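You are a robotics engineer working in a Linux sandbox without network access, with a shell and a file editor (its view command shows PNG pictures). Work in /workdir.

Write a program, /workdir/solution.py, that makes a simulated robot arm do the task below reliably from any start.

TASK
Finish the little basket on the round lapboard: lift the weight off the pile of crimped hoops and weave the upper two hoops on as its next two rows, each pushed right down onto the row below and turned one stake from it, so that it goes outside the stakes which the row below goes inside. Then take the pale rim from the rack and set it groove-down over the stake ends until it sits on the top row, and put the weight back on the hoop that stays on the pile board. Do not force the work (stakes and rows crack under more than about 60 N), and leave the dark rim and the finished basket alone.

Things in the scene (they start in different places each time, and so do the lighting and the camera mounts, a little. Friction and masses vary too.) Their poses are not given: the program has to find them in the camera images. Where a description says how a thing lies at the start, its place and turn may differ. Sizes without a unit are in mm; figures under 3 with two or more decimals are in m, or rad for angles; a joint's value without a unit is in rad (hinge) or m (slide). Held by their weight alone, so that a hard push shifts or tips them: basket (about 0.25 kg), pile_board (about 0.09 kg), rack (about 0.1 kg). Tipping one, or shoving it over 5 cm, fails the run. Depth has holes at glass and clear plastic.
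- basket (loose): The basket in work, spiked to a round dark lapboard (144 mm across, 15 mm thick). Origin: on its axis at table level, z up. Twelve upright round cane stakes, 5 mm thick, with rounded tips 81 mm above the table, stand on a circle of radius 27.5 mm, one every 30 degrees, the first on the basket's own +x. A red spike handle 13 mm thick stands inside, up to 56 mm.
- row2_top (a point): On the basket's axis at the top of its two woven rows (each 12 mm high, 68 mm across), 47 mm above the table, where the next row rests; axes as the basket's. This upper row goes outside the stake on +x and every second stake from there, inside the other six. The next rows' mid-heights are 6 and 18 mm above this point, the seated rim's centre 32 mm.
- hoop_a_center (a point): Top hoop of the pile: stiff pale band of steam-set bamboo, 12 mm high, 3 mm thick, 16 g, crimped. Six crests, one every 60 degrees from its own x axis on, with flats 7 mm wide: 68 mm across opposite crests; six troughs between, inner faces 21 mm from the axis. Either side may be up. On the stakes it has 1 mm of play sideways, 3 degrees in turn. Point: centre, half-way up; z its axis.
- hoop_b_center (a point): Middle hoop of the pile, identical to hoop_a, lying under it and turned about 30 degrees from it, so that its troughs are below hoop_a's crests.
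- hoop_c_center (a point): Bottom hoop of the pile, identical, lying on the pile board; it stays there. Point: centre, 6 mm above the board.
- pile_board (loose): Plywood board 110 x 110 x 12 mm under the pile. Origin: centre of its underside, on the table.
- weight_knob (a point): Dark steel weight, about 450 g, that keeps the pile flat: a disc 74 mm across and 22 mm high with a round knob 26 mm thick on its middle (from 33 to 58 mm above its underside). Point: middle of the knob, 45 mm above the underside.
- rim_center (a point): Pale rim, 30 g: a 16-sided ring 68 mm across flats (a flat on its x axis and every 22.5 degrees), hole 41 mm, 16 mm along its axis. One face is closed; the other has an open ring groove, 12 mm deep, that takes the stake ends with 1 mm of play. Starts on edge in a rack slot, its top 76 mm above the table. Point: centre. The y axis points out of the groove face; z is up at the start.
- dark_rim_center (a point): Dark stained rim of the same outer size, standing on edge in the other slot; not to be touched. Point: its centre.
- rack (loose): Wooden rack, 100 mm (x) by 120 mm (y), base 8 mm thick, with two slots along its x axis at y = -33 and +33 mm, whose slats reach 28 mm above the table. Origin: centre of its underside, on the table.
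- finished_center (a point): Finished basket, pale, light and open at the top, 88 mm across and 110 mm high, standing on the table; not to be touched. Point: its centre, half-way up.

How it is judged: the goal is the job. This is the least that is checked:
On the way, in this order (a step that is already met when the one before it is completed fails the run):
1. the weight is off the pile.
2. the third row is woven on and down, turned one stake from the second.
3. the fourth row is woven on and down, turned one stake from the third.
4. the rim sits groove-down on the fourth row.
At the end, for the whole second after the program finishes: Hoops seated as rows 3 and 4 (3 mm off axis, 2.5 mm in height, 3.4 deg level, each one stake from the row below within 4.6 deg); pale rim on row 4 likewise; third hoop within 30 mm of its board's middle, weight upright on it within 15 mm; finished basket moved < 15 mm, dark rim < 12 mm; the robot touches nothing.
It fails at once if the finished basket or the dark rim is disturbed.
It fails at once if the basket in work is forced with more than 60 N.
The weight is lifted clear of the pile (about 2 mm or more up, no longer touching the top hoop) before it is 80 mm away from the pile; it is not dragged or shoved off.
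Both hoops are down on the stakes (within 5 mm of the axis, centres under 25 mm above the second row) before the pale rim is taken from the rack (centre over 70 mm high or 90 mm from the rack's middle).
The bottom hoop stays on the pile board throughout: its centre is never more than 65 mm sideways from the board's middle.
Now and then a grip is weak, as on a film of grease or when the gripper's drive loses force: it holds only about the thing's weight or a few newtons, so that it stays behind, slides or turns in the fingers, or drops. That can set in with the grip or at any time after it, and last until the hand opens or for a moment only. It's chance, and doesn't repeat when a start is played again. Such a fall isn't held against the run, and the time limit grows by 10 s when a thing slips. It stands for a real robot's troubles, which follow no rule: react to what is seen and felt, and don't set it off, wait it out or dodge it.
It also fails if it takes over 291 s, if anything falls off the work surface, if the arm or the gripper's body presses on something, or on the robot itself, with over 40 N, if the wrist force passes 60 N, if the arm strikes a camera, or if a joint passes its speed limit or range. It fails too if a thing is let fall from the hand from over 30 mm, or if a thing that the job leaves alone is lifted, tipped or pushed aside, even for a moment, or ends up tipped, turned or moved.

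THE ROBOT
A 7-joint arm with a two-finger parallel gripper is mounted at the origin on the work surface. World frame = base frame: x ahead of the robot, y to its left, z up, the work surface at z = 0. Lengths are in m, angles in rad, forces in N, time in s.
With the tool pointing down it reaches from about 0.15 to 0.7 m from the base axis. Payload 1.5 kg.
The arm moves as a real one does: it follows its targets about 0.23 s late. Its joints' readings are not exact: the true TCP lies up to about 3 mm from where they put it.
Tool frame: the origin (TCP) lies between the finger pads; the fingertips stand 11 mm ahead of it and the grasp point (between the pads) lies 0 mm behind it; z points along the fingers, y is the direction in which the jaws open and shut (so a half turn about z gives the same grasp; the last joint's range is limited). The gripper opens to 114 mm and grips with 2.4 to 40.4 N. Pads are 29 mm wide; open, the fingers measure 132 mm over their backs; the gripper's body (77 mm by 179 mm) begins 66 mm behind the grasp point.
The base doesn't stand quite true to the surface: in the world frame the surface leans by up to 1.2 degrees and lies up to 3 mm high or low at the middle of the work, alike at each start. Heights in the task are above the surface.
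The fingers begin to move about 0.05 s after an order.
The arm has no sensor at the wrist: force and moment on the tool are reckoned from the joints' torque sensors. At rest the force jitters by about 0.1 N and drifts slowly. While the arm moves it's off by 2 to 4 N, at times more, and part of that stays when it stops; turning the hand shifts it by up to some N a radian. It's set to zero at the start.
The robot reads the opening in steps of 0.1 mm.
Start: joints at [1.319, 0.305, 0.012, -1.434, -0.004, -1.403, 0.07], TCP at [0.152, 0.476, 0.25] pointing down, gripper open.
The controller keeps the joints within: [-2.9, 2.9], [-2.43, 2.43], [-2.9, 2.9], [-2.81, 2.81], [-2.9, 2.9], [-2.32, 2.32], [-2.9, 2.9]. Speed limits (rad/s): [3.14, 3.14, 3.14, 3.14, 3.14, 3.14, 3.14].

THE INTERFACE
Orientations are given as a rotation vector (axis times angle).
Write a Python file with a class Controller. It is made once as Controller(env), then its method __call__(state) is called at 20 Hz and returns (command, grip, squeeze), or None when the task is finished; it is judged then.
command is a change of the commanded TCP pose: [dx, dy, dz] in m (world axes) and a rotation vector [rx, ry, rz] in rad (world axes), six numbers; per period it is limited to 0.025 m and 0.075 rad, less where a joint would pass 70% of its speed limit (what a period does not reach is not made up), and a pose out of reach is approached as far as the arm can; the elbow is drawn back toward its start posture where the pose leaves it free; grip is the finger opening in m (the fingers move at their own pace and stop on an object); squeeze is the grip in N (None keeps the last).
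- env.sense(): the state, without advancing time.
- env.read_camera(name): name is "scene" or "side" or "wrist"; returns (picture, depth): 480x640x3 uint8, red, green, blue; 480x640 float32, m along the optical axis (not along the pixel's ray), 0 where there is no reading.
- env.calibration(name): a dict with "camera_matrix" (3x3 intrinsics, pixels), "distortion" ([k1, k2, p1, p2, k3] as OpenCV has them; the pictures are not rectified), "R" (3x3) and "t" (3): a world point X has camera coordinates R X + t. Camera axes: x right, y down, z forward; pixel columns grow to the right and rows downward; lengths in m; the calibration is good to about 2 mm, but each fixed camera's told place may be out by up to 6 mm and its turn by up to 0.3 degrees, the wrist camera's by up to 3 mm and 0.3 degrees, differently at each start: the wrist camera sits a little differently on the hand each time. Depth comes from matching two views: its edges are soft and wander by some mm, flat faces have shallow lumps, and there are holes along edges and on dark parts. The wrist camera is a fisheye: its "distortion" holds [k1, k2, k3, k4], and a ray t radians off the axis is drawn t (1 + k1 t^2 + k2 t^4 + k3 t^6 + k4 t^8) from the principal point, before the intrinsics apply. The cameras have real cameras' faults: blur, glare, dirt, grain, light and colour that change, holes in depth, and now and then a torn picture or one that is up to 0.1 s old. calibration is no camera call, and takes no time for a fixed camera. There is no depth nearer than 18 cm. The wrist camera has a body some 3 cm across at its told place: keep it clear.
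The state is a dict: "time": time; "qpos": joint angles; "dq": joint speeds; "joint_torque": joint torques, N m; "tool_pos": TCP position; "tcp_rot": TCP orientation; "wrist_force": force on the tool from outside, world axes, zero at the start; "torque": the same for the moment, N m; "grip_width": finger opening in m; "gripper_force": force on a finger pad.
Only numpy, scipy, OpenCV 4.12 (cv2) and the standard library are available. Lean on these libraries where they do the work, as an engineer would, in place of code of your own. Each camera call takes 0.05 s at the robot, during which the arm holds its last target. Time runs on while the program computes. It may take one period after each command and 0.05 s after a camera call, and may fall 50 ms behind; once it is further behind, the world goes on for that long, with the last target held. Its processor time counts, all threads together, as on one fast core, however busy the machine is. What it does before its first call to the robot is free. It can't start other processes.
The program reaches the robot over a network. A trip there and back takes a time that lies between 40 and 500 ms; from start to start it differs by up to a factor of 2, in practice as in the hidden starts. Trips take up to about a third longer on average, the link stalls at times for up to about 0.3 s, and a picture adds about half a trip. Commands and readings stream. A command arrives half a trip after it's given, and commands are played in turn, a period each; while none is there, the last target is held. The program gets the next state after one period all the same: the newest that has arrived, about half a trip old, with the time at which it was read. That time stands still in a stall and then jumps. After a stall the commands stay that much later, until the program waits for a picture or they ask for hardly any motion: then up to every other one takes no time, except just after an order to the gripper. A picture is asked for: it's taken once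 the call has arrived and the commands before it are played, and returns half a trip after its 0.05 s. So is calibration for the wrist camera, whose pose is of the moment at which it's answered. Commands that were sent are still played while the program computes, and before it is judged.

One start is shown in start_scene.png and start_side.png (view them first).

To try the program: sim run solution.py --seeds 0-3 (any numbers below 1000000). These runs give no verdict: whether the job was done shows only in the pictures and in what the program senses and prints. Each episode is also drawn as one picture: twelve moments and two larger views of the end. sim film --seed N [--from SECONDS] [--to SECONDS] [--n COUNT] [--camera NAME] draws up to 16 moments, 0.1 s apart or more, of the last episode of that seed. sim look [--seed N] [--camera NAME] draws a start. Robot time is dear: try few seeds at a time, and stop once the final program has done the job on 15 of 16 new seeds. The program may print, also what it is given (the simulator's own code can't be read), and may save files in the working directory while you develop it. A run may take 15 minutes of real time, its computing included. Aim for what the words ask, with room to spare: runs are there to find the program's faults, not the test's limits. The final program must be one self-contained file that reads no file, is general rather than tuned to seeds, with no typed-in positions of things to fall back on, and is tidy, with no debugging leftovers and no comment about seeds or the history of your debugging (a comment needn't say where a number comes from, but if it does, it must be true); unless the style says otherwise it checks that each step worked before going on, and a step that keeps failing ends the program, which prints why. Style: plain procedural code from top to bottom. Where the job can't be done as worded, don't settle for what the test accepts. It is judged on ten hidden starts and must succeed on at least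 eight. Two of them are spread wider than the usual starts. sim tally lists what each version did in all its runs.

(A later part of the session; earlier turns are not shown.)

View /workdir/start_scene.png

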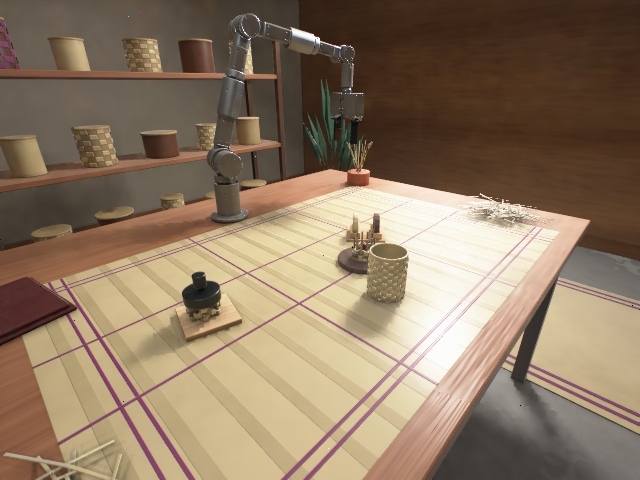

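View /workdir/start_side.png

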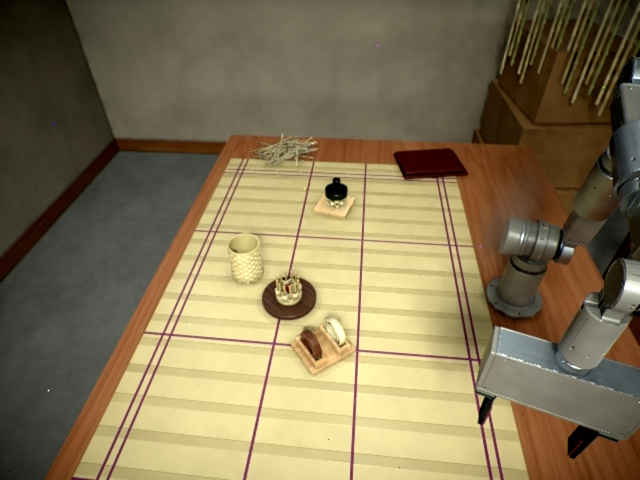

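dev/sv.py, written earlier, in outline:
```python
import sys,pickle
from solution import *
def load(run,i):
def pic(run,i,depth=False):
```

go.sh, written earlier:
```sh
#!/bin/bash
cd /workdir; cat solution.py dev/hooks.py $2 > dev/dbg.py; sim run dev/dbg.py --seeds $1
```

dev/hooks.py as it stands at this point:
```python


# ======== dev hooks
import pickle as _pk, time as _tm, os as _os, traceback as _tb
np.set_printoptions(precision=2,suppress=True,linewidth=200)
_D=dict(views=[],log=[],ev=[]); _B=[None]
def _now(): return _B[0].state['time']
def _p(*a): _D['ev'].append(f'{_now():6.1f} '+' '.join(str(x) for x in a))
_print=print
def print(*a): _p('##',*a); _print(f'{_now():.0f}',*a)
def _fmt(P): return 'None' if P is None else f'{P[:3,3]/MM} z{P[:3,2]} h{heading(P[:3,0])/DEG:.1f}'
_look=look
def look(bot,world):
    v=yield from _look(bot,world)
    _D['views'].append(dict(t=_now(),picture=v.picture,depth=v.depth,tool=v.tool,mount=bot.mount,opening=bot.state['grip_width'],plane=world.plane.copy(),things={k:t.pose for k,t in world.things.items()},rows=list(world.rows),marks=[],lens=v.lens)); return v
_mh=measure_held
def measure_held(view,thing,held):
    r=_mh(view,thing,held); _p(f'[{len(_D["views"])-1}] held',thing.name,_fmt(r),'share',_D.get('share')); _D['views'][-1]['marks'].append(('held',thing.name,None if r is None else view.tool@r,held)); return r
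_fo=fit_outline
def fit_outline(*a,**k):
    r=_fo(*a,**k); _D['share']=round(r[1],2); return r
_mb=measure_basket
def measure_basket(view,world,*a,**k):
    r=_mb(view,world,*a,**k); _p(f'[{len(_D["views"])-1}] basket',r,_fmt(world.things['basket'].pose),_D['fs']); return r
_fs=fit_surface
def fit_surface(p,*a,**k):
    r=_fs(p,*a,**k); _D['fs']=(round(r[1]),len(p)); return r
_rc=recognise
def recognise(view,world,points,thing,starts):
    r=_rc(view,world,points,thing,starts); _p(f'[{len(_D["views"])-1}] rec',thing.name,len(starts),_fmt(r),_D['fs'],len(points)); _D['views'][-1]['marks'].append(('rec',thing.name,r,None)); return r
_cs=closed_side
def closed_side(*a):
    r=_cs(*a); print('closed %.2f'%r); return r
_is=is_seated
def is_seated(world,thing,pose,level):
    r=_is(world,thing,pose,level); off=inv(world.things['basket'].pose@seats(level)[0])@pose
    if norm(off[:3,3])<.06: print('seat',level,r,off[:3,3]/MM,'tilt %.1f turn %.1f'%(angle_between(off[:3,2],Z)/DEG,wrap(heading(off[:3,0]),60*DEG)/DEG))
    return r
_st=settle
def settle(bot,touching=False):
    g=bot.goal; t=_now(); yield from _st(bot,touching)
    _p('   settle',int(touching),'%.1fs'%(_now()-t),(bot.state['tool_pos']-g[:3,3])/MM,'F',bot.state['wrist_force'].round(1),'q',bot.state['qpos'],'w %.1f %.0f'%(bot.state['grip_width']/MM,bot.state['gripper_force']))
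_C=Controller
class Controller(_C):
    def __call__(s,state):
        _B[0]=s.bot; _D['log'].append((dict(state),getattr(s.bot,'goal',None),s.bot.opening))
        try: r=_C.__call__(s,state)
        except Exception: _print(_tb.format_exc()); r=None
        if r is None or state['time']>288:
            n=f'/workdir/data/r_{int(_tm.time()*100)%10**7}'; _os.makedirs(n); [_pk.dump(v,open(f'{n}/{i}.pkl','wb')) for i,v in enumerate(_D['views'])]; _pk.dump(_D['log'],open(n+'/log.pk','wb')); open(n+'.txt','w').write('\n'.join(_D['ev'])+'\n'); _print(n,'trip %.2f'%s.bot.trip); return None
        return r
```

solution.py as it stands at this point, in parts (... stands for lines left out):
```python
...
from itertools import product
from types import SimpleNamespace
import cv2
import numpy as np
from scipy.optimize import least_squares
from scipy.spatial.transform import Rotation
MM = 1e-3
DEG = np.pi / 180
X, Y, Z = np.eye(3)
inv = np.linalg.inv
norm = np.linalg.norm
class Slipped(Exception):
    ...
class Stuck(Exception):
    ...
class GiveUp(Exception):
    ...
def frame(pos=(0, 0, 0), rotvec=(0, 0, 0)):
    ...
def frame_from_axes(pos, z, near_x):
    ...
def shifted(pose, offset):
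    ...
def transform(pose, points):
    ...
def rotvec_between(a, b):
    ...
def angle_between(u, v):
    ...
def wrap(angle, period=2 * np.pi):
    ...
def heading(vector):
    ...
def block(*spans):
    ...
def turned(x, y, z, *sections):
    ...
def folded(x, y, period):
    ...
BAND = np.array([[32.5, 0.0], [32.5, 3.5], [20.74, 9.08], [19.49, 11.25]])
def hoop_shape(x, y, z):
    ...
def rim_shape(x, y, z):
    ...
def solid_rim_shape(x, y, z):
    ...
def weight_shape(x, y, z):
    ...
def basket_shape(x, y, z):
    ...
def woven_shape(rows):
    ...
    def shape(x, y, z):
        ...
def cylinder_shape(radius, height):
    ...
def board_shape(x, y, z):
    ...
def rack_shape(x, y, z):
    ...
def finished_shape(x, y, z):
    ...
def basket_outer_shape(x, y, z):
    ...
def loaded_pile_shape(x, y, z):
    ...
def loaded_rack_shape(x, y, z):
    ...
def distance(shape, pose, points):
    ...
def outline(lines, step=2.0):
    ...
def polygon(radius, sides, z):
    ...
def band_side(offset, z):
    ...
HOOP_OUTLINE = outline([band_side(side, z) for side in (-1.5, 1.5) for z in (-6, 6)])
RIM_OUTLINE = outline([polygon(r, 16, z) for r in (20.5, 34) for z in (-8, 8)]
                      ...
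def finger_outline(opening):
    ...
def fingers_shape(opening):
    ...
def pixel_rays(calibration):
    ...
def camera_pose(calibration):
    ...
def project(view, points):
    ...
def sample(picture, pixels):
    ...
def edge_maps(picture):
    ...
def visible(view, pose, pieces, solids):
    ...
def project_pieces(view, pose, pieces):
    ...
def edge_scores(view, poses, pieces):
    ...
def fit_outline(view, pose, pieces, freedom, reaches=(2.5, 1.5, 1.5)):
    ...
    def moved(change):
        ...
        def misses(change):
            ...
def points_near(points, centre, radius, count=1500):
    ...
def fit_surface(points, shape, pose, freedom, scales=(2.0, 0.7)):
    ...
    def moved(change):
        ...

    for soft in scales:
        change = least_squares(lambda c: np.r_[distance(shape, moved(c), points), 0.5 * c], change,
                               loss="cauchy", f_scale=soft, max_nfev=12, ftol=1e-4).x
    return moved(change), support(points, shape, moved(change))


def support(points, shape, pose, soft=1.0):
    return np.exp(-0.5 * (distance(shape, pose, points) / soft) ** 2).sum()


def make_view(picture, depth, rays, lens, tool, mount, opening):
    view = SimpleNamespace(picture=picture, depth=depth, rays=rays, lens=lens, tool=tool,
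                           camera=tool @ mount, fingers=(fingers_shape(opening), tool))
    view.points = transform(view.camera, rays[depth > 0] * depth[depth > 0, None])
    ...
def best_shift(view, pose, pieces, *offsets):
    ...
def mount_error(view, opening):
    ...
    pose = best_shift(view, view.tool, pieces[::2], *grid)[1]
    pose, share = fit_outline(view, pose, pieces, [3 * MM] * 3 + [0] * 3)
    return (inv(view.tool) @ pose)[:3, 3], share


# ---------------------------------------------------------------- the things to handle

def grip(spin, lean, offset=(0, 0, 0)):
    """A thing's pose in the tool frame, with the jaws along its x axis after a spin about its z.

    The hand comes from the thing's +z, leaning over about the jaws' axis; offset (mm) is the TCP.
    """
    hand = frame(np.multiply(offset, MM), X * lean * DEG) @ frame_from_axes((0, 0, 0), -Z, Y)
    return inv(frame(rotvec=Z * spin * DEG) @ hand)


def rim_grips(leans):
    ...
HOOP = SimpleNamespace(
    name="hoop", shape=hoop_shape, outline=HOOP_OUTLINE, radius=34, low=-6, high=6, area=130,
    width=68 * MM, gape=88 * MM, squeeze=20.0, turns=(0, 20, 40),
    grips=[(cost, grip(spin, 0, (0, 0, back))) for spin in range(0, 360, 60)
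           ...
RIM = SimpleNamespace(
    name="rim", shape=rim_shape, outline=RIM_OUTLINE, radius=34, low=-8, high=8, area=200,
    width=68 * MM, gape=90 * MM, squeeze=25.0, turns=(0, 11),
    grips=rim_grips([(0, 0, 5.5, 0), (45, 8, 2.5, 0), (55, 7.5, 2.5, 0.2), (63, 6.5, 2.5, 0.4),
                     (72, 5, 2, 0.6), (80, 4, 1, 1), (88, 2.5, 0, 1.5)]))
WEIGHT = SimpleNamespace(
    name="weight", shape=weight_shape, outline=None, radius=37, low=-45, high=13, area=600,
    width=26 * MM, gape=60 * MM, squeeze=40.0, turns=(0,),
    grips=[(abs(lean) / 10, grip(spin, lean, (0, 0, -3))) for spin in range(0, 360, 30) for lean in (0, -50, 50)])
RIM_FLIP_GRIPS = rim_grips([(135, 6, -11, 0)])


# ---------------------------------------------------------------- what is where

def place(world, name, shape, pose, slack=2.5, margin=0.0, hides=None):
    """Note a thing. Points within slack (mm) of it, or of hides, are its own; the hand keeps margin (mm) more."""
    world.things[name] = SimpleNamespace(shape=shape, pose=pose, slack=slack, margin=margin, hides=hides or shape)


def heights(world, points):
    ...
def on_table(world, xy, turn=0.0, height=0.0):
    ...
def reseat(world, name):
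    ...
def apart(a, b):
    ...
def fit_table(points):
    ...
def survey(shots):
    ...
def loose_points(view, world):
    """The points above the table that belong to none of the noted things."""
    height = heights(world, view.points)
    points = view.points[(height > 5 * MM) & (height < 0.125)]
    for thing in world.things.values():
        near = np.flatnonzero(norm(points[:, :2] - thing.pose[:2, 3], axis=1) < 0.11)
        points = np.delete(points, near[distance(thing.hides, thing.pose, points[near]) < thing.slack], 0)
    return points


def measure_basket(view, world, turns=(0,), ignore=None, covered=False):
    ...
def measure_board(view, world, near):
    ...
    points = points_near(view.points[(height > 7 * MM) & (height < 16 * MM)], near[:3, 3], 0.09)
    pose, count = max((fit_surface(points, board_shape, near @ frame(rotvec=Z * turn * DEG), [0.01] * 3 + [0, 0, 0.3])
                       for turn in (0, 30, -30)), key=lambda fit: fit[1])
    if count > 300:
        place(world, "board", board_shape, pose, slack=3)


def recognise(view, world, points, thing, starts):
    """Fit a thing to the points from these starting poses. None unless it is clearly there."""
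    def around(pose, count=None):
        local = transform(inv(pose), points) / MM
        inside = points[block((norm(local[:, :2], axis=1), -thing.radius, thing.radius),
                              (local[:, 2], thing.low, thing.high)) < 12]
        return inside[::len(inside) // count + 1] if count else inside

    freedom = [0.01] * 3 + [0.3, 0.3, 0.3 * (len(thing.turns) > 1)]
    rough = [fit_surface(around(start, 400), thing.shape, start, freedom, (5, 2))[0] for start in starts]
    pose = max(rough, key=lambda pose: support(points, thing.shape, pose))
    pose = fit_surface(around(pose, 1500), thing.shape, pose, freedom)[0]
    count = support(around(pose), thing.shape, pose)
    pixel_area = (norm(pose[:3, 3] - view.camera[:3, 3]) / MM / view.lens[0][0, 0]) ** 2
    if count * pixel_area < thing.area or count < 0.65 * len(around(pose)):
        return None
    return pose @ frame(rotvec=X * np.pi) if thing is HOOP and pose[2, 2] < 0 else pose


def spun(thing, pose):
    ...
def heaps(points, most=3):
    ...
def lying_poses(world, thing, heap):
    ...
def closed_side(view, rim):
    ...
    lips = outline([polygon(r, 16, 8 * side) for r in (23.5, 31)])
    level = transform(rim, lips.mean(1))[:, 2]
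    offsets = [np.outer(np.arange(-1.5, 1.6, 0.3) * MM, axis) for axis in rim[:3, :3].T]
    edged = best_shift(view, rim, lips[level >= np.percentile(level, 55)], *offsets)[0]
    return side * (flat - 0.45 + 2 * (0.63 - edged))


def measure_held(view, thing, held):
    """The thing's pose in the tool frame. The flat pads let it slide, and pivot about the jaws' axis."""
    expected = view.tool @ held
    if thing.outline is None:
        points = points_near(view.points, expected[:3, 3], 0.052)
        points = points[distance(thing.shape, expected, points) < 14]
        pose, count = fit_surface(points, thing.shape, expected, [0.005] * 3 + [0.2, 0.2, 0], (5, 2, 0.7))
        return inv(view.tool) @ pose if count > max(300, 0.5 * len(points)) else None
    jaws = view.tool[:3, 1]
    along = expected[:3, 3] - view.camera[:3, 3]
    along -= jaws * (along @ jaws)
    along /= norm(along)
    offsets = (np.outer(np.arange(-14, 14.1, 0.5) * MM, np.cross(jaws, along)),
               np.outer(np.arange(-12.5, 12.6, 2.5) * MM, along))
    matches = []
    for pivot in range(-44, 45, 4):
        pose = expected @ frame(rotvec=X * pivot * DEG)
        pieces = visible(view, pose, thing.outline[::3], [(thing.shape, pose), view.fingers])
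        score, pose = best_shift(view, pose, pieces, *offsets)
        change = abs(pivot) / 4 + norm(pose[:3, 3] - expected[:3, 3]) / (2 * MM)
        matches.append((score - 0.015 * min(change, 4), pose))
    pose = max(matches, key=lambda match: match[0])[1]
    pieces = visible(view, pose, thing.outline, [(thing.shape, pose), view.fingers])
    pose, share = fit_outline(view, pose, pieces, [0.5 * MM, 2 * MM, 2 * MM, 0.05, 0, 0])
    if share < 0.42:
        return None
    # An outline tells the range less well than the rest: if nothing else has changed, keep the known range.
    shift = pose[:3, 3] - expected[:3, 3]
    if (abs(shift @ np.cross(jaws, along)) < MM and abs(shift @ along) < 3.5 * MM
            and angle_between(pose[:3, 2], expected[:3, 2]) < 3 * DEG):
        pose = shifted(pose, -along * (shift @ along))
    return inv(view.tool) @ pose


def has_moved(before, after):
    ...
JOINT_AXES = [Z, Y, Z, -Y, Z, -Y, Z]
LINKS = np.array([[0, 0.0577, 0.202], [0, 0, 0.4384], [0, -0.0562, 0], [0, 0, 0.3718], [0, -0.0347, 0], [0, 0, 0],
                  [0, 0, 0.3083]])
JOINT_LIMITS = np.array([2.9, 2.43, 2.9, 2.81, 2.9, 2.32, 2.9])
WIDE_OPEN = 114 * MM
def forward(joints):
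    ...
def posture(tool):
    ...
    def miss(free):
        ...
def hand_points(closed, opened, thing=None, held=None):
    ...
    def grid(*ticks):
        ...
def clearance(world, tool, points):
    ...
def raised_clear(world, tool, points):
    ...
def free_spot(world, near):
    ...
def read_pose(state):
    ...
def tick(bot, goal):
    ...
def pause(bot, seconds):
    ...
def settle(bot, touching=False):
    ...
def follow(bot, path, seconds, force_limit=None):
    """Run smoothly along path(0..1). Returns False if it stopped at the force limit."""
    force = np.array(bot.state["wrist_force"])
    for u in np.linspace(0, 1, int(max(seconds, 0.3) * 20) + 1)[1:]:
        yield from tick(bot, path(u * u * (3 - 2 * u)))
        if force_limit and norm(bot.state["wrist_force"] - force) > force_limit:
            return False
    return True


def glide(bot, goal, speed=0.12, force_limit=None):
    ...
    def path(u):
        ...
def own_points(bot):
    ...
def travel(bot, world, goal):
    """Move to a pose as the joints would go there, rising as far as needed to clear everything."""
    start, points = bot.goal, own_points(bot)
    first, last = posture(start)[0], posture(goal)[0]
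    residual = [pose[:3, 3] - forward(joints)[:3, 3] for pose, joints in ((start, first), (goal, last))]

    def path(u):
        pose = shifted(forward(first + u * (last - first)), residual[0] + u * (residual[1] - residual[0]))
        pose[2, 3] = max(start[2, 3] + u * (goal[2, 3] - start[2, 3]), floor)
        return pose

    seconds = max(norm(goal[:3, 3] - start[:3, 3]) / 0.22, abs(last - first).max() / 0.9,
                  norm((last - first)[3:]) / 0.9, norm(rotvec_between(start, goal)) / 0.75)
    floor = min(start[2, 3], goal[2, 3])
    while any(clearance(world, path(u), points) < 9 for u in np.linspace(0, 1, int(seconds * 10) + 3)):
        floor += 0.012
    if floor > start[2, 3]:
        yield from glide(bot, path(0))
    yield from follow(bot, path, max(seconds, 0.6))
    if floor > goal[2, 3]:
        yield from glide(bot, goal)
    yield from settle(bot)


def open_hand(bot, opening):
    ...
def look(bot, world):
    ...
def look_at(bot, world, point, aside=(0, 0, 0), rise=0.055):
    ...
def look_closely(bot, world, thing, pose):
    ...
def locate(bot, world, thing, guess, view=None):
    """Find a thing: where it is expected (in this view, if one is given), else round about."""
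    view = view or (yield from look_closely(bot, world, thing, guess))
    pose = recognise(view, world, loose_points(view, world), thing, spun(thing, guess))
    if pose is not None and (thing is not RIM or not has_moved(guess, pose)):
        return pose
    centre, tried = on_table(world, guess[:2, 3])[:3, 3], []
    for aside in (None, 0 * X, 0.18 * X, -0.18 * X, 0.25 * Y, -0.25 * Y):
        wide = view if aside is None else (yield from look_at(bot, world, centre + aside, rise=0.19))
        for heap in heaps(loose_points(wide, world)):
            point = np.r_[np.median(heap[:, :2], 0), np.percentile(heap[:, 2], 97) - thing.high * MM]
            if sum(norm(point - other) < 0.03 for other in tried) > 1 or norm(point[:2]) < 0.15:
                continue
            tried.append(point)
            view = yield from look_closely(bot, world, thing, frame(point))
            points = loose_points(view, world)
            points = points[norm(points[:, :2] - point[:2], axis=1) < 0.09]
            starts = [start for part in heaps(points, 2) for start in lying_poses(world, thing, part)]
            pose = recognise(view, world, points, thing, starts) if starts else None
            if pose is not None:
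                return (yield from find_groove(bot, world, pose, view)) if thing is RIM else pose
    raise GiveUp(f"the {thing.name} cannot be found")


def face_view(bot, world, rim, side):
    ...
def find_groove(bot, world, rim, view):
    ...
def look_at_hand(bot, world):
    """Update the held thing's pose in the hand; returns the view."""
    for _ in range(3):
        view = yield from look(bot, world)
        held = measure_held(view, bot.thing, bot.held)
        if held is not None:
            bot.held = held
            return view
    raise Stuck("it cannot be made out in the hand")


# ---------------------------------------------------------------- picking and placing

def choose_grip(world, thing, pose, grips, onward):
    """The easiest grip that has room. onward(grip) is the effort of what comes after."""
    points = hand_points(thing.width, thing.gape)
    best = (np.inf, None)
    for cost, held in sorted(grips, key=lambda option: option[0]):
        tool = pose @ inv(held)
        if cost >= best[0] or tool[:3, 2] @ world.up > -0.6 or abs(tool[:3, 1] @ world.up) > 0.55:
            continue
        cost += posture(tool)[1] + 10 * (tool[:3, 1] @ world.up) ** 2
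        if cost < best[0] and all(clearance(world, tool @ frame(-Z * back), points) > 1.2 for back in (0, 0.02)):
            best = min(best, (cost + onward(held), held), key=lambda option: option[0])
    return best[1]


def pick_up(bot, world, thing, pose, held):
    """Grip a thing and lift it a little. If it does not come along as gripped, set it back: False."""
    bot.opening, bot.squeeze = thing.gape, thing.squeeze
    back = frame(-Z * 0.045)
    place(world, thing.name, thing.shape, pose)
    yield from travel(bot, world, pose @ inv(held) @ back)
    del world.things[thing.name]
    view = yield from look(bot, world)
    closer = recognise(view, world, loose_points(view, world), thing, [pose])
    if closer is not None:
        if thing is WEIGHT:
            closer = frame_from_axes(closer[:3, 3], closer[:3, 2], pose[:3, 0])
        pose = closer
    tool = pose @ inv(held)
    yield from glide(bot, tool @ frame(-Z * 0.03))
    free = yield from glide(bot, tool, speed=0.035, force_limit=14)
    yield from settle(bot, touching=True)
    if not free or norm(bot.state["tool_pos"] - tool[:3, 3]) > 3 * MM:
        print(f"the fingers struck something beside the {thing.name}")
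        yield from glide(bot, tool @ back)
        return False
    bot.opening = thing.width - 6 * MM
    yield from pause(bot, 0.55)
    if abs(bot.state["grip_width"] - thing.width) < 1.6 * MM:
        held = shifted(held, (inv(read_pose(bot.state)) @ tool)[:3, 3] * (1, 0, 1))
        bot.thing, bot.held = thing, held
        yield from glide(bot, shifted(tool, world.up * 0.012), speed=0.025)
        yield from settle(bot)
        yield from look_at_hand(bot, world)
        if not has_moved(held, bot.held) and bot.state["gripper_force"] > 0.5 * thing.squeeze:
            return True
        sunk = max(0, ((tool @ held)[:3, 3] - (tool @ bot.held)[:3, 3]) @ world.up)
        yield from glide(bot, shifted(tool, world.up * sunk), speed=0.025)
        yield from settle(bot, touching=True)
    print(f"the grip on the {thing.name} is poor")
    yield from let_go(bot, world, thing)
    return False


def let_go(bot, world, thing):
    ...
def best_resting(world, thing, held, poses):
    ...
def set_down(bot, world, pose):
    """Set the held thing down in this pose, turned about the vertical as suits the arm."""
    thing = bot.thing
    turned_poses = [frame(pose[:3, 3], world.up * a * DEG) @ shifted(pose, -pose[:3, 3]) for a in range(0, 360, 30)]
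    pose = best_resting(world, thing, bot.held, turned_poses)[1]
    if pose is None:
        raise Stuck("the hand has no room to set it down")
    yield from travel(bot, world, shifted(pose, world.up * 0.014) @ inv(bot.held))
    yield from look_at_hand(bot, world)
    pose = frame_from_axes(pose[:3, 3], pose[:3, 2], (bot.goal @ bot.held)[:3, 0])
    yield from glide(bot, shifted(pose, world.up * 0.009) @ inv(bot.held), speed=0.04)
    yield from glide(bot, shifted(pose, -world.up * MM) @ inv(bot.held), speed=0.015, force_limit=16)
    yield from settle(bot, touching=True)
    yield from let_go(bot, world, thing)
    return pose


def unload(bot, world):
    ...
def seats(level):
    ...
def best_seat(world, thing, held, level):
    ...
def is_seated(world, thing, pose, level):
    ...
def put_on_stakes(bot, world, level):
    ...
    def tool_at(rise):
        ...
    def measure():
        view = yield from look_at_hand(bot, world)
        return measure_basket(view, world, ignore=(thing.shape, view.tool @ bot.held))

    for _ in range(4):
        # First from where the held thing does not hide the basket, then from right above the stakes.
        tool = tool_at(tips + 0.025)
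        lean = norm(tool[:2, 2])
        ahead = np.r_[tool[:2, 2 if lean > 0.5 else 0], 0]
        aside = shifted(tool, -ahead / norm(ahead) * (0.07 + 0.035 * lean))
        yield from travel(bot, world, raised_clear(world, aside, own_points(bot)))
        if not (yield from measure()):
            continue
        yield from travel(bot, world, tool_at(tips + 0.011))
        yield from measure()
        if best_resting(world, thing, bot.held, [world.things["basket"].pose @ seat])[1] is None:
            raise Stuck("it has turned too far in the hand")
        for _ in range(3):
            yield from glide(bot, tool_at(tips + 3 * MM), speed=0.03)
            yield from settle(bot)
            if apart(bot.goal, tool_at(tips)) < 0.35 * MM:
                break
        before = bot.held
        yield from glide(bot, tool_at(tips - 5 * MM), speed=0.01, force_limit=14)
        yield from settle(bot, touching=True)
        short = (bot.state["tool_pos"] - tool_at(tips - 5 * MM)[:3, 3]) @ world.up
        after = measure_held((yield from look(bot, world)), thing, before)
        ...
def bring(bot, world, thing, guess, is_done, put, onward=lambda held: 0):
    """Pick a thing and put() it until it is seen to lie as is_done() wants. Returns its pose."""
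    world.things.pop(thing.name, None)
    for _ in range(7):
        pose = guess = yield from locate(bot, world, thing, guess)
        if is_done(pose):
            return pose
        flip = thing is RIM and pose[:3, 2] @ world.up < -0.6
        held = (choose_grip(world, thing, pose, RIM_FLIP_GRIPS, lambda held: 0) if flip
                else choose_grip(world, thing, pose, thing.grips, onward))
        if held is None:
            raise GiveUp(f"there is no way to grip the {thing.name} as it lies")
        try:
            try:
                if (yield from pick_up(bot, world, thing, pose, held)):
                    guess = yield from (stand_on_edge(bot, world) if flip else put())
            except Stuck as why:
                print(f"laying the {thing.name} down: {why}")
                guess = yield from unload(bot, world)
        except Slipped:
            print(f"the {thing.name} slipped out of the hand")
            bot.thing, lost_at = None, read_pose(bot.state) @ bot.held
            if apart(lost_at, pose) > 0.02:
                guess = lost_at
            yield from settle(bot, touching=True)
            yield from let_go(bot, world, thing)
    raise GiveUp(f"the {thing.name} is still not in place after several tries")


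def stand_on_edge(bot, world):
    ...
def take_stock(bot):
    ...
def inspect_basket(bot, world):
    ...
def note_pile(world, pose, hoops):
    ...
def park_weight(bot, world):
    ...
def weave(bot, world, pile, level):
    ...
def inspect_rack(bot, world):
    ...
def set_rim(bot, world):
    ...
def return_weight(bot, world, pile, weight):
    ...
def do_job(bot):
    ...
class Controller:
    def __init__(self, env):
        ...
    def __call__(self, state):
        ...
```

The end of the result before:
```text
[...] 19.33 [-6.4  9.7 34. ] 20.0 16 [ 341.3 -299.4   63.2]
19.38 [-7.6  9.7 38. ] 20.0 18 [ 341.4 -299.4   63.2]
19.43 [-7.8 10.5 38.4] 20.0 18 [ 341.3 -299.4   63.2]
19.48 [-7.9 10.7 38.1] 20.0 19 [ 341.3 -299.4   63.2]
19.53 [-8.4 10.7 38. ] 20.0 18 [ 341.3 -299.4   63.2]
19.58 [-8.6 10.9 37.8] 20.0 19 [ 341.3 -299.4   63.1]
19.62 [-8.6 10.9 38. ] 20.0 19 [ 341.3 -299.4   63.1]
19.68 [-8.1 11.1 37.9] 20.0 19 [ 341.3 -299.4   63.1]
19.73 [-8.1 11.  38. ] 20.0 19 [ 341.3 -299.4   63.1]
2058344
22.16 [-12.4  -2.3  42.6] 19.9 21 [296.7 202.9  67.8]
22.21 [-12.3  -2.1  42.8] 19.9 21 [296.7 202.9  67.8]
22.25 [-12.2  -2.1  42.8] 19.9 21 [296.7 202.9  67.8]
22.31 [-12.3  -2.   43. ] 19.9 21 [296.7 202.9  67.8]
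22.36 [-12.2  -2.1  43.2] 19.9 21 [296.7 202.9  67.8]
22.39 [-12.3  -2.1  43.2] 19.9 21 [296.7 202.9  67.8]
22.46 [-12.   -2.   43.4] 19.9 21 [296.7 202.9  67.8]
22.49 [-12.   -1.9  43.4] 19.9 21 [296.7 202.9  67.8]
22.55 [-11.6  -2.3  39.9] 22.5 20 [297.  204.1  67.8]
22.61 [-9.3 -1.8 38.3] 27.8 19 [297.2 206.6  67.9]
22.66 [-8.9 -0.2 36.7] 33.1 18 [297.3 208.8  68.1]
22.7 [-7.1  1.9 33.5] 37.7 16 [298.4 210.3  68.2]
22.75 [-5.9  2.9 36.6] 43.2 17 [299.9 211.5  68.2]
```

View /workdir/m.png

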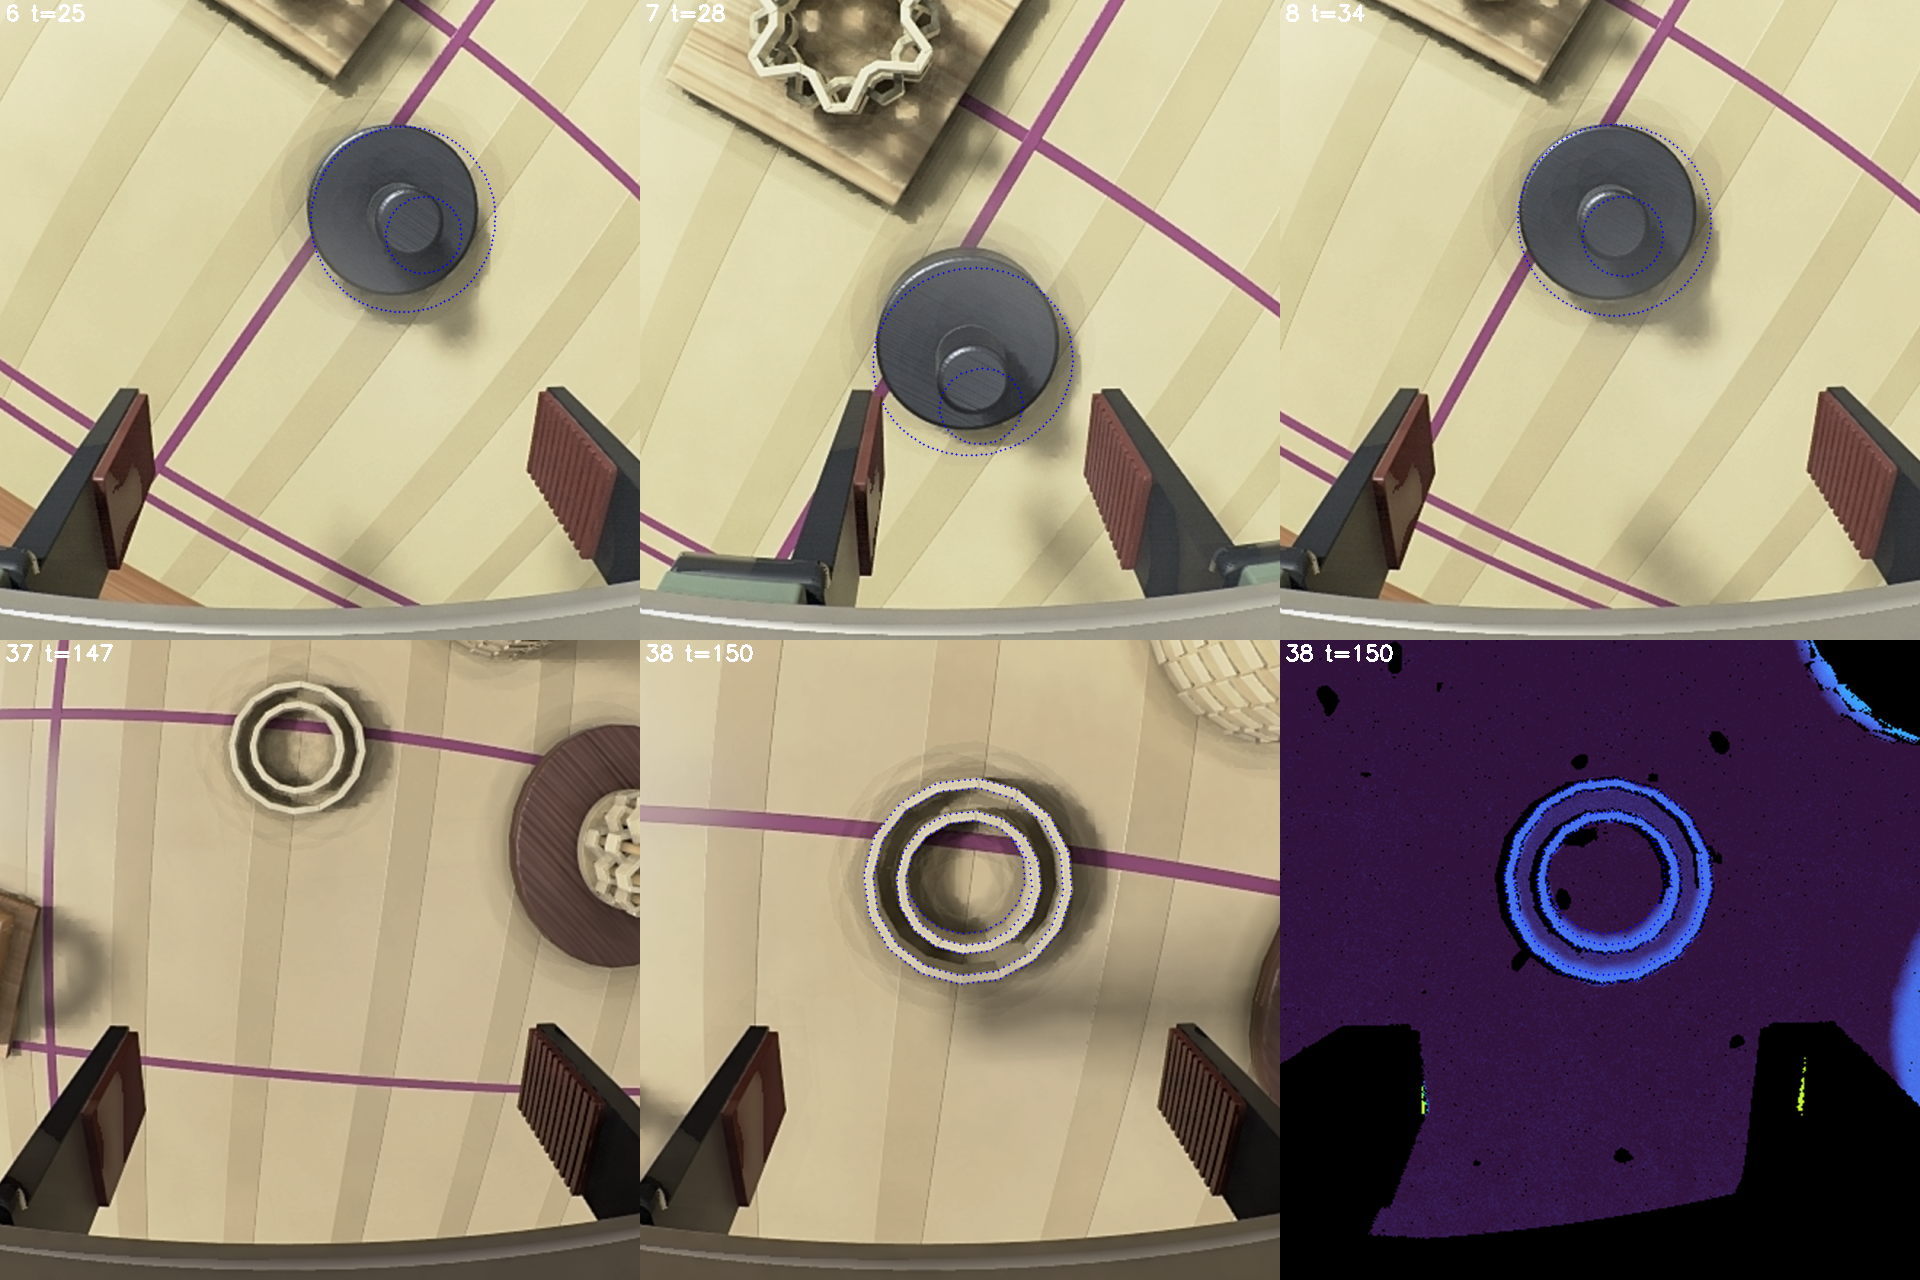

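```bash
cd /workdir; python3 - <<'E'
s=open('solution.py').read()
def rep(a,b,n=1):
    global s
    assert s.count(a)==n,(s.count(a),a); s=s.replace(a,b)
a=s.index("def grip(spin"); b=s.index("# ---------------------------------------------------------------- what is where")
s=s[:a]+'''def grip(lean, offset):
    """A thing's pose in the tool frame when the jaws lie along its x axis.

    The hand comes from the thing's +z, leaning over about the jaws' axis; offset (mm) is the TCP.
    """
    return inv(frame(np.multiply(offset, MM), X * lean * DEG) @ frame_from_axes((0, 0, 0), -Z, Y))


def rim_grips(leans):
    """Grips with the camera on either side. The TCP is set off so that the fingertips clear what the rim stands in."""
    return [(cost, grip(side * lean, (0, -side * out, back))) for lean, out, back, cost in leans for side in (-1, 1)]


# radius, low, high: the bounding cylinder (mm). area: the least of it that must be seen (mm^2).
# width, gape: the finger openings on it and round it. spin: the step (deg) between its like grips.
# turns: the starts (deg) for fitting its turn. grips: (cost, grip) pairs.
HOOP = SimpleNamespace(
    name="hoop", shape=hoop_shape, outline=HOOP_OUTLINE, radius=34, low=-6, high=6, area=130,
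    width=68 * MM, gape=88 * MM, squeeze=20.0, spin=60, turns=(0, 20, 40),
    grips=[(cost, grip(0, (0, 0, back))) for cost, back in ((0, 2.5), (2, 7), (4, 10))])
RIM = SimpleNamespace(
    name="rim", shape=rim_shape, outline=RIM_OUTLINE, radius=34, low=-8, high=8, area=200,
    width=68 * MM, gape=90 * MM, squeeze=25.0, spin=22.5, turns=(0, 11),
    grips=[(0, grip(0, (0, 0, 5.5))), (2, grip(0, (0, 0, 9)))]
    + rim_grips([(45, 8, 2.5, 0), (55, 7.5, 2.5, 0.2), (63, 6.5, 2.5, 0.4), (72, 5, 2, 0.6), (80, 4, 1, 1),
                 (88, 2.5, 0, 1.5)]))
WEIGHT = SimpleNamespace(
    name="weight", shape=weight_shape, outline=None, radius=37, low=-45, high=13, area=600,
    width=26 * MM, gape=60 * MM, squeeze=40.0, spin=15, turns=(0,),
    grips=[(0, grip(0, (0, 0, -3)))] + [(abs(lean) / 10, grip(lean, (0, 0, 2))) for lean in (-65, -45, 45, 65)])
RIM_FLIP_GRIPS = rim_grips([(135, -2, -13, 0), (147, -4, -12.5, 0.5), (160, -7, -10.5, 1)])


'''+s[b:]
a=s.index("def choose_grip"); b=s.index("def pick_up")
s=s[:a]+'''def choose_grip(world, thing, pose, grips, onward):
    """The easiest grip that has room, and the thing's pose spun to suit it. onward(grip) is the effort to come."""
    points = hand_points(thing.width, thing.gape)
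    best = (np.inf, None, None)
    for cost, held in sorted(grips, key=lambda option: option[0]):
        options = []
        for spin in np.arange(0, 360, thing.spin):
            spun_pose = pose @ frame(rotvec=Z * spin * DEG)
            tool = spun_pose @ inv(held)
            if cost < best[0] and tool[:3, 2] @ world.up < -0.6 and abs(tool[:3, 1] @ world.up) < 0.55:
                options.append((cost + posture(tool)[1] + 10 * (tool[:3, 1] @ world.up) ** 2, spun_pose, tool))
        for effort, spun_pose, tool in sorted(options, key=lambda option: option[0]):
            if effort < best[0] and all(clearance(world, tool @ frame(-Z * back), points) > 1.2 for back in (0, 0.02)):
                best = min(best, (effort + onward(held), held, spun_pose), key=lambda option: option[0])
                break
    if best[1] is None:
        raise GiveUp(f"there is no way to grip the {thing.name} as it lies")
    return best[1:]


'''+s[b:]
a=s.index("        flip = thing is RIM"); b=s.index("        try:\n            try:")
s=s[:a]+'''        flip = thing is RIM and pose[:3, 2] @ world.up < -0.6
        if flip:
            held, pose = choose_grip(world, thing, pose, RIM_FLIP_GRIPS, lambda held: 0)
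        else:
            held, pose = choose_grip(world, thing, pose, thing.grips, onward)
'''+s[b:]
rep('''            yield from settle(bot, touching=True)
            yield from let_go(bot, world, thing)
    raise GiveUp(f"the {thing.name} is still''','''            bot.opening = thing.gape
            yield from glide(bot, shifted(bot.goal, world.up * 0.04))
            yield from settle(bot)
    raise GiveUp(f"the {thing.name} is still''')
rep('''def support(points, shape, pose, soft=1.0):
    return np.exp(-0.5 * (distance(shape, pose, points) / soft) ** 2).sum()
''','''def support(points, shape, pose, eye=None):
    """How many points lie on a shape; if an eye is given, only on faces that are not turned away from it."""
    gaps = distance(shape, pose, points)
    weights = np.exp(-0.5 * gaps ** 2)
    if eye is not None:
        toward = (eye - points) / norm(eye - points, axis=1, keepdims=True)
        weights *= distance(shape, pose, points + toward * 4 * MM) > -2
    return weights.sum()
''')
rep("def recognise(view, world, points,","def recognise(view, points,")
s=s.replace("recognise(view, world, ","recognise(view, ")
rep("support(points, thing.shape, pose))","support(points, thing.shape, pose, view.camera[:3, 3]))")
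rep("count = support(around(pose), thing.shape, pose)","count = support(around(pose), thing.shape, pose, view.camera[:3, 3])")
rep("def measure_held(view, thing, held):","def measure_held(view, world, thing, held):")
rep('''        points = points_near(view.points, expected[:3, 3], 0.052)
        points = points[distance(thing.shape, expected, points) < 14]
        pose, count = fit_surface(points, thing.shape, expected, [0.005] * 3 + [0.2, 0.2, 0], (5, 2, 0.7))
        return inv(view.tool) @ pose if count > max(300, 0.5 * len(points)) else None
''','''        starts = [shifted(expected, -world.up * sunk * MM) for sunk in (0, 10, 20)]
        pose = recognise(view, points_near(loose_points(view, world), expected[:3, 3], 0.09, 20000), thing, starts)
        return None if pose is None else inv(view.tool) @ pose
''')
rep("measure_held(view, bot.thing, bot.held)","measure_held(view, world, bot.thing, bot.held)")
rep("measure_held((yield from look(bot, world)), thing, before)","measure_held((yield from look(bot, world)), world, thing, before)")
rep("(height < 0.125)]","(height < 0.15)]")
rep('''Returns False if it stopped at the force limit."""''','''At the force limit it falls back to where the arm is: False."""''')
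rep('''> force_limit:
            return False''','''> force_limit:
            yield from tick(bot, shifted(bot.goal, bot.state["tool_pos"] - bot.goal[:3, 3]))
            return False''')
rep('''    yield from travel(bot, world, shifted(pose, world.up * 0.014) @ inv(bot.held))
''','''    above = shifted(pose, world.up * 0.016) @ inv(bot.held)
    yield from travel(bot, world, shifted(above, world.up * max(0, bot.goal[2, 3] - above[2, 3])))
    yield from glide(bot, above, speed=0.025, force_limit=14)
    yield from settle(bot)
''')
rep('''    yield from glide(bot, shifted(pose, world.up * 0.009) @ inv(bot.held), speed=0.04)
    yield from glide(bot, shifted(pose, -world.up * MM) @ inv(bot.held), speed=0.015, force_limit=16)
''','''    yield from glide(bot, shifted(pose, world.up * 0.009) @ inv(bot.held), speed=0.02)
    yield from glide(bot, shifted(pose, -world.up * MM) @ inv(bot.held), speed=0.012, force_limit=14)
''')
rep("max(seconds, 0.6))","max(seconds, 0.9 if bot.thing else 0.6))")
open('solution.py','w').write(s)
s=open('dev/hooks.py').read()
s=s.replace("def measure_held(view,thing,held):\n    r=_mh(view,thing,held)","def measure_held(view,world,thing,held):\n    r=_mh(view,world,thing,held)").replace("view,world,points,thing,starts","view,points,thing,starts")
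open('dev/hooks.py','w').write(s)
E
cat > dev/t9.py <<'E'
from sv import *
import time
def world_of(d):
    w=SimpleNamespace(plane=d['plane'],things={},rows=d['rows']); w.up=np.r_[-w.plane[:2],1]/norm(np.r_[w.plane[:2],1])
    S=dict(finished=(finished_shape,16,12),rack=(loaded_rack_shape,16,10),basket=(woven_shape(w.rows),2.5,0),board=(board_shape,3,0),weight=(weight_shape,5,3))
    S['dark rim']=(solid_rim_shape,6,7)
    for k,p in d['things'].items():
        if k in S: place(w,k,S[k][0],p,S[k][1],S[k][2])
    return w
if __name__=='__main__':
    v,d=load('2058344',6); w=world_of(d); note_pile(w,d['things']['pile'],3); print(recognise(v,loose_points(v,w),WEIGHT,[d['marks'][0][2]]))
    v,d=load('2069736',6); w=world_of(d); note_pile(w,d['things']['pile'],3); print(measure_held(v,w,WEIGHT,d['marks'][0][3])*1000)
    v,d=load('2068132',38); w=world_of(d); t=time.time(); h,p=choose_grip(w,RIM,d['marks'][0][2],RIM_FLIP_GRIPS,lambda h:0); print(h,posture(p@inv(h)),time.time()-t)
E
python3 dev/t9.py
sed 's/PLANCODE/weight=[_R.uniform(.3,3),None,_R.uniform(.3,2.5)],hoop=[None,_R.uniform(2.5,7)],rim=[_R.uniform(1,5)]/' dev/inject.py > dev/inj1.py; time dev/go.sh 10,11,13,14 dev/inj1.py
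```

```text
None
[[ 865.99  499.9    12.52    8.5 ]
 [ 500.   -866.     -6.45   -0.31]
 [   7.62   11.85 -999.9    12.5 ]
 [   0.      0.      0.   1000.  ]]
[[ 0.   -0.71  0.71  0.01]
 [ 1.    0.    0.    0.  ]
 [ 0.    0.71  0.71  0.01]
 [ 0.    0.    0.    1.  ]] (array([ 0.51,  0.85,  0.  , -1.53, -0.81, -1.18, -0.8 ]), np.float64(0.26548951692686545)) 0.24288296699523926
seed 10: ran (219.27 s, 8.84 s of it while the program computed)
  peaks (forces smoothed over 0.04 s; joint_speed as a share of its limit): {'wrist_N': 5.9, 'joint_speed': 0.42}
  printed:
    21 INJECT weight [ 0.3  -0.29  0.1 ]
    22 the weight slipped out of the hand
    27 the weight is off the pile
    55 seat 3 True [ 0.29  0.21 -0.15] tilt 0.2 turn -0.5
    55 row 3 is seated
    70 INJECT hoop [ 0.5  -0.09  0.11]
    71 the hoop slipped out of the hand
    104 seat 4 True [ 0.33  0.3  -0.4 ] tilt 0.5 turn 0.3
    104 row 4 is seated
    111 closed 0.55
    131 INJECT rim [ 0.53 -0.13  0.13]
    132 the rim slipped out of the hand
    140 closed 0.86
    169 closed 0.91
    197 seat 5 True [ 0.22 -0.67 -0.33] tilt 0.3 turn -4.2
    197 the rim is seated
    218 the weight is back: done
    /workdir/data/r_2108677 trip 0.20
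seed 11: ran (242.82 s, 9.46 s of it while the program computed)
  peaks (forces smoothed over 0.04 s; joint_speed as a share of its limit): {'wrist_N': 11.39, 'joint_speed': 0.39}
  printed:
    20 INJECT weight [0.4  0.28 0.1 ]
    21 the weight slipped out of the hand
    35 the grip on the weight is poor
    54 the weight is off the pile
    82 seat 3 True [-0.23 -0.06 -0.15] tilt 0.3 turn -0.8
    82 row 3 is seated
    98 INJECT hoop [ 0.46 -0.09  0.11]
    99 the hoop slipped out of the hand
    127 seat 4 True [-0.14  0.32 -0.33] tilt 0.3 turn -0.5
    127 row 4 is seated
    133 closed 0.68
    147 INJECT rim [ 0.56 -0.28  0.13]
    148 the rim slipped out of the hand
    157 closed 0.83
    190 closed 0.96
    218 seat 5 True [-1.4  -0.11 -0.4 ] tilt 0.3 turn -0.9
    218 the rim is seated
    234 INJECT weight [0.4  0.28 0.08]
    241 the weight is back: done
    /workdir/data/r_2113213 trip 0.23
seed 13: ran (176.02 s, 7.09 s of it while the program computed)
  peaks (forces smoothed over 0.04 s; joint_speed as a share of its limit): {'wrist_N': 16.14, 'joint_speed': 0.41}
  printed:
    21 INJECT weight [ 0.52 -0.12  0.08]
    33 the weight is off the pile
    57 seat 3 True [ 0.48  0.05 -0.31] tilt 0.2 turn -0.2
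    57 row 3 is seated
    72 INJECT hoop [0.48 0.09 0.11]
    73 the hoop slipped out of the hand
    99 seat 4 True [ 0.15 -0.2  -0.35] tilt 0.2 turn 0.3
    99 row 4 is seated
    104 closed -0.73
    120 INJECT rim [0.56 0.02 0.14]
    121 the rim slipped out of the hand
    129 closed 1.40
    152 seat 5 True [-0.46  0.4  -0.39] tilt 0.1 turn -4.2
    152 the rim is seated
    175 the weight is back: done
    /workdir/data/r_2104386 trip 0.15
seed 14: ran (185.03 s, 7.37 s of it while the program computed)
  peaks (forces smoothed over 0.04 s; joint_speed as a share of its limit): {'wrist_N': 5.93, 'joint_speed': 0.36}
  printed:
    19 INJECT weight [0.34 0.26 0.1 ]
    20 the weight slipped out of the hand
    25 the weight is off the pile
    53 seat 3 True [ 0.36  0.28 -0.37] tilt 0.4 turn -0.4
    53 row 3 is seated
    68 INJECT hoop [0.51 0.06 0.11]
    69 the hoop slipped out of the hand
    98 seat 4 True [ 0.21  0.3  -0.46] tilt 0.5 turn -0.1
    98 row 4 is seated
    105 closed 0.61
    122 INJECT rim [ 0.49 -0.13  0.13]
    122 the rim slipped out of the hand
    133 closed 1.05
    162 seat 5 True [ 0.79  0.07 -0.38] tilt 0.3 turn 3.5
    162 the rim is seated
    184 the weight is back: done
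    /workdir/data/r_2105717 trip 0.19
seed 10 drawn, picture: /workdir/pics/film_35_10.png
seed 11 drawn, picture: /workdir/pics/film_35_11.png
seed 13 drawn, picture: /workdir/pics/film_35_13.png
seed 14 drawn, picture: /workdir/pics/film_35_14.png
4 run

real	5m26.408s
user	0m0.029s
sys	0m0.015s
```

```bash
cd /workdir; sim film --seed 11 --from 146 --to 222 --n 16 --camera side; sed -n '/INJECT weight/,/weight is off/p' data/r_2104386.txt | cut -c1-150 | head -20; sed -n '/INJECT weight/,/poor/p' data/r_2113213.txt | cut -c1-150 | head -20
```

```text
picture: /workdir/pics/part_1_11.png
  21.4 ## INJECT weight [ 0.52 -0.12  0.08]
  25.0    settle 0 3.0s [-0.39 -1.91  5.3 ] F [ 3.5  3.2 18.4] q [-0.19  0.55  0.02 -1.61 -0.02 -0.99 -0.17] w 23.3 40
  25.3 [6] rec weight 3 [ 509.09 -126.     41.11] z[-0.   -0.01  1.  ] h-89.6 (1061, 1231) 6153
  25.3 [6] held weight [-13.49  -0.01  18.85] z[-0.01  0.01 -1.  ] h90.0 share 0.93
  27.5    settle 1 0.6s [0.55 4.28 0.8 ] F [-1.1  6.  15.9] q [-0.18  0.58  0.02 -1.57 -0.01 -1.01 -0.15] w 23.3 40
  32.3    settle 0 3.1s [-0.52  2.41 -5.32] F [4.9 1.3 0.1] q [-0.15  0.41 -0.03 -1.72  0.03 -1.01  0.05] w 113.9 0
  32.6 [7] rec weight 1 [ 523.23 -120.09   41.22] z[-0.   -0.01  1.  ] h-89.6 (1224, 1494) 12258
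  32.6 ## the weight is off the pile
  20.1 ## INJECT weight [0.4  0.28 0.1 ]
  20.8 ## the weight slipped out of the hand
  22.5    settle 0 1.4s [0.03 0.15 0.04] F [-0.7  0.9  0.5] q [ 0.68  0.12 -0.12 -1.99  0.03 -1.04  0.03] w 60.0 0
  23.9    settle 0 0.9s [-0.25  0.12 -0.18] F [-1.   0.6  0. ] q [ 0.71 -0.01 -0.11 -2.03  0.01 -1.12  0.09] w 113.9 0
  24.3 [6] rec weight 1 None (957, 1329) 7882
  26.0    settle 0 1.1s [0.17 0.07 0.16] F [-0.3 -1.5  3.6] q [ 0.7   0.13 -0.1  -2.06  0.02 -0.95  0.06] w 113.9 0
  26.4 [7] rec weight 12 [352.53 197.88  49.41] z[-0.01 -0.19  0.98] h160.0 (1176, 1426) 11502
  29.0    settle 0 1.5s [-0.22  0.21 -0.06] F [-2.  -0.6  2.2] q [ 0.5   0.2  -0.06 -2.04  0.24 -0.82 -0.67] w 60.0 0
  29.4 [8] rec weight 1 [352.6  198.81  49.65] z[-0.02 -0.19  0.98] h-34.8 (1203, 1426) 11517
  31.4    settle 1 0.8s [ 0.18 -0.3   0.08] F [-0.7 -1.2  1.9] q [ 0.51  0.29 -0.04 -2.08  0.27 -0.69 -0.69] w 60.0 0
  33.6    settle 0 1.0s [ 0.03 -0.3  -0.01] F [-1.  -1.6 -4. ] q [ 0.51  0.27 -0.05 -2.07  0.26 -0.72 -0.67] w 25.1 36
  34.0 [9] rec weight 3 [349.6  195.79  49.37] z[-0.01 -0.18  0.98] h-34.9 (1271, 1485) 7421
  34.0 [9] held weight [-5.84  0.09  8.55] z[ 0.01 -0.   -1.  ] h90.0 share 0.92
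  35.0    settle 1 0.7s [ 0.32 -0.21  0.1 ] F [-1.2 -1.5 -2.8] q [ 0.51  0.27 -0.05 -2.07  0.26 -0.72 -0.67] w 25.1 36
  35.0 ## the grip on the weight is poor
 233.6 ## INJECT weight [0.4  0.28 0.08]
 234.5    settle 0 1.6s [0.6  1.34 1.19] F [-2.6  0.9  2.8] q [ 0.7   0.43 -0.03 -1.74  0.02 -0.97  0.14] w 24.9 40
 235.5    settle 0 0.7s [0.61 1.27 1.05] F [-4.4  2.4 12.6] q [ 0.7   0.43 -0.02 -1.74  0.02 -0.97  0.14] w 24.9 40
 235.9 [57] rec weight 3 [401.07 284.54  68.29] z[ 0. -0.  1.] h-59.9 (1235, 1439) 8632
 235.9 [57] held weight [-0.48  0.27 13.74] z[ 0.   -0.01 -1.  ] h90.0 share 0.64
```

View /workdir/pics/part_1_11.png

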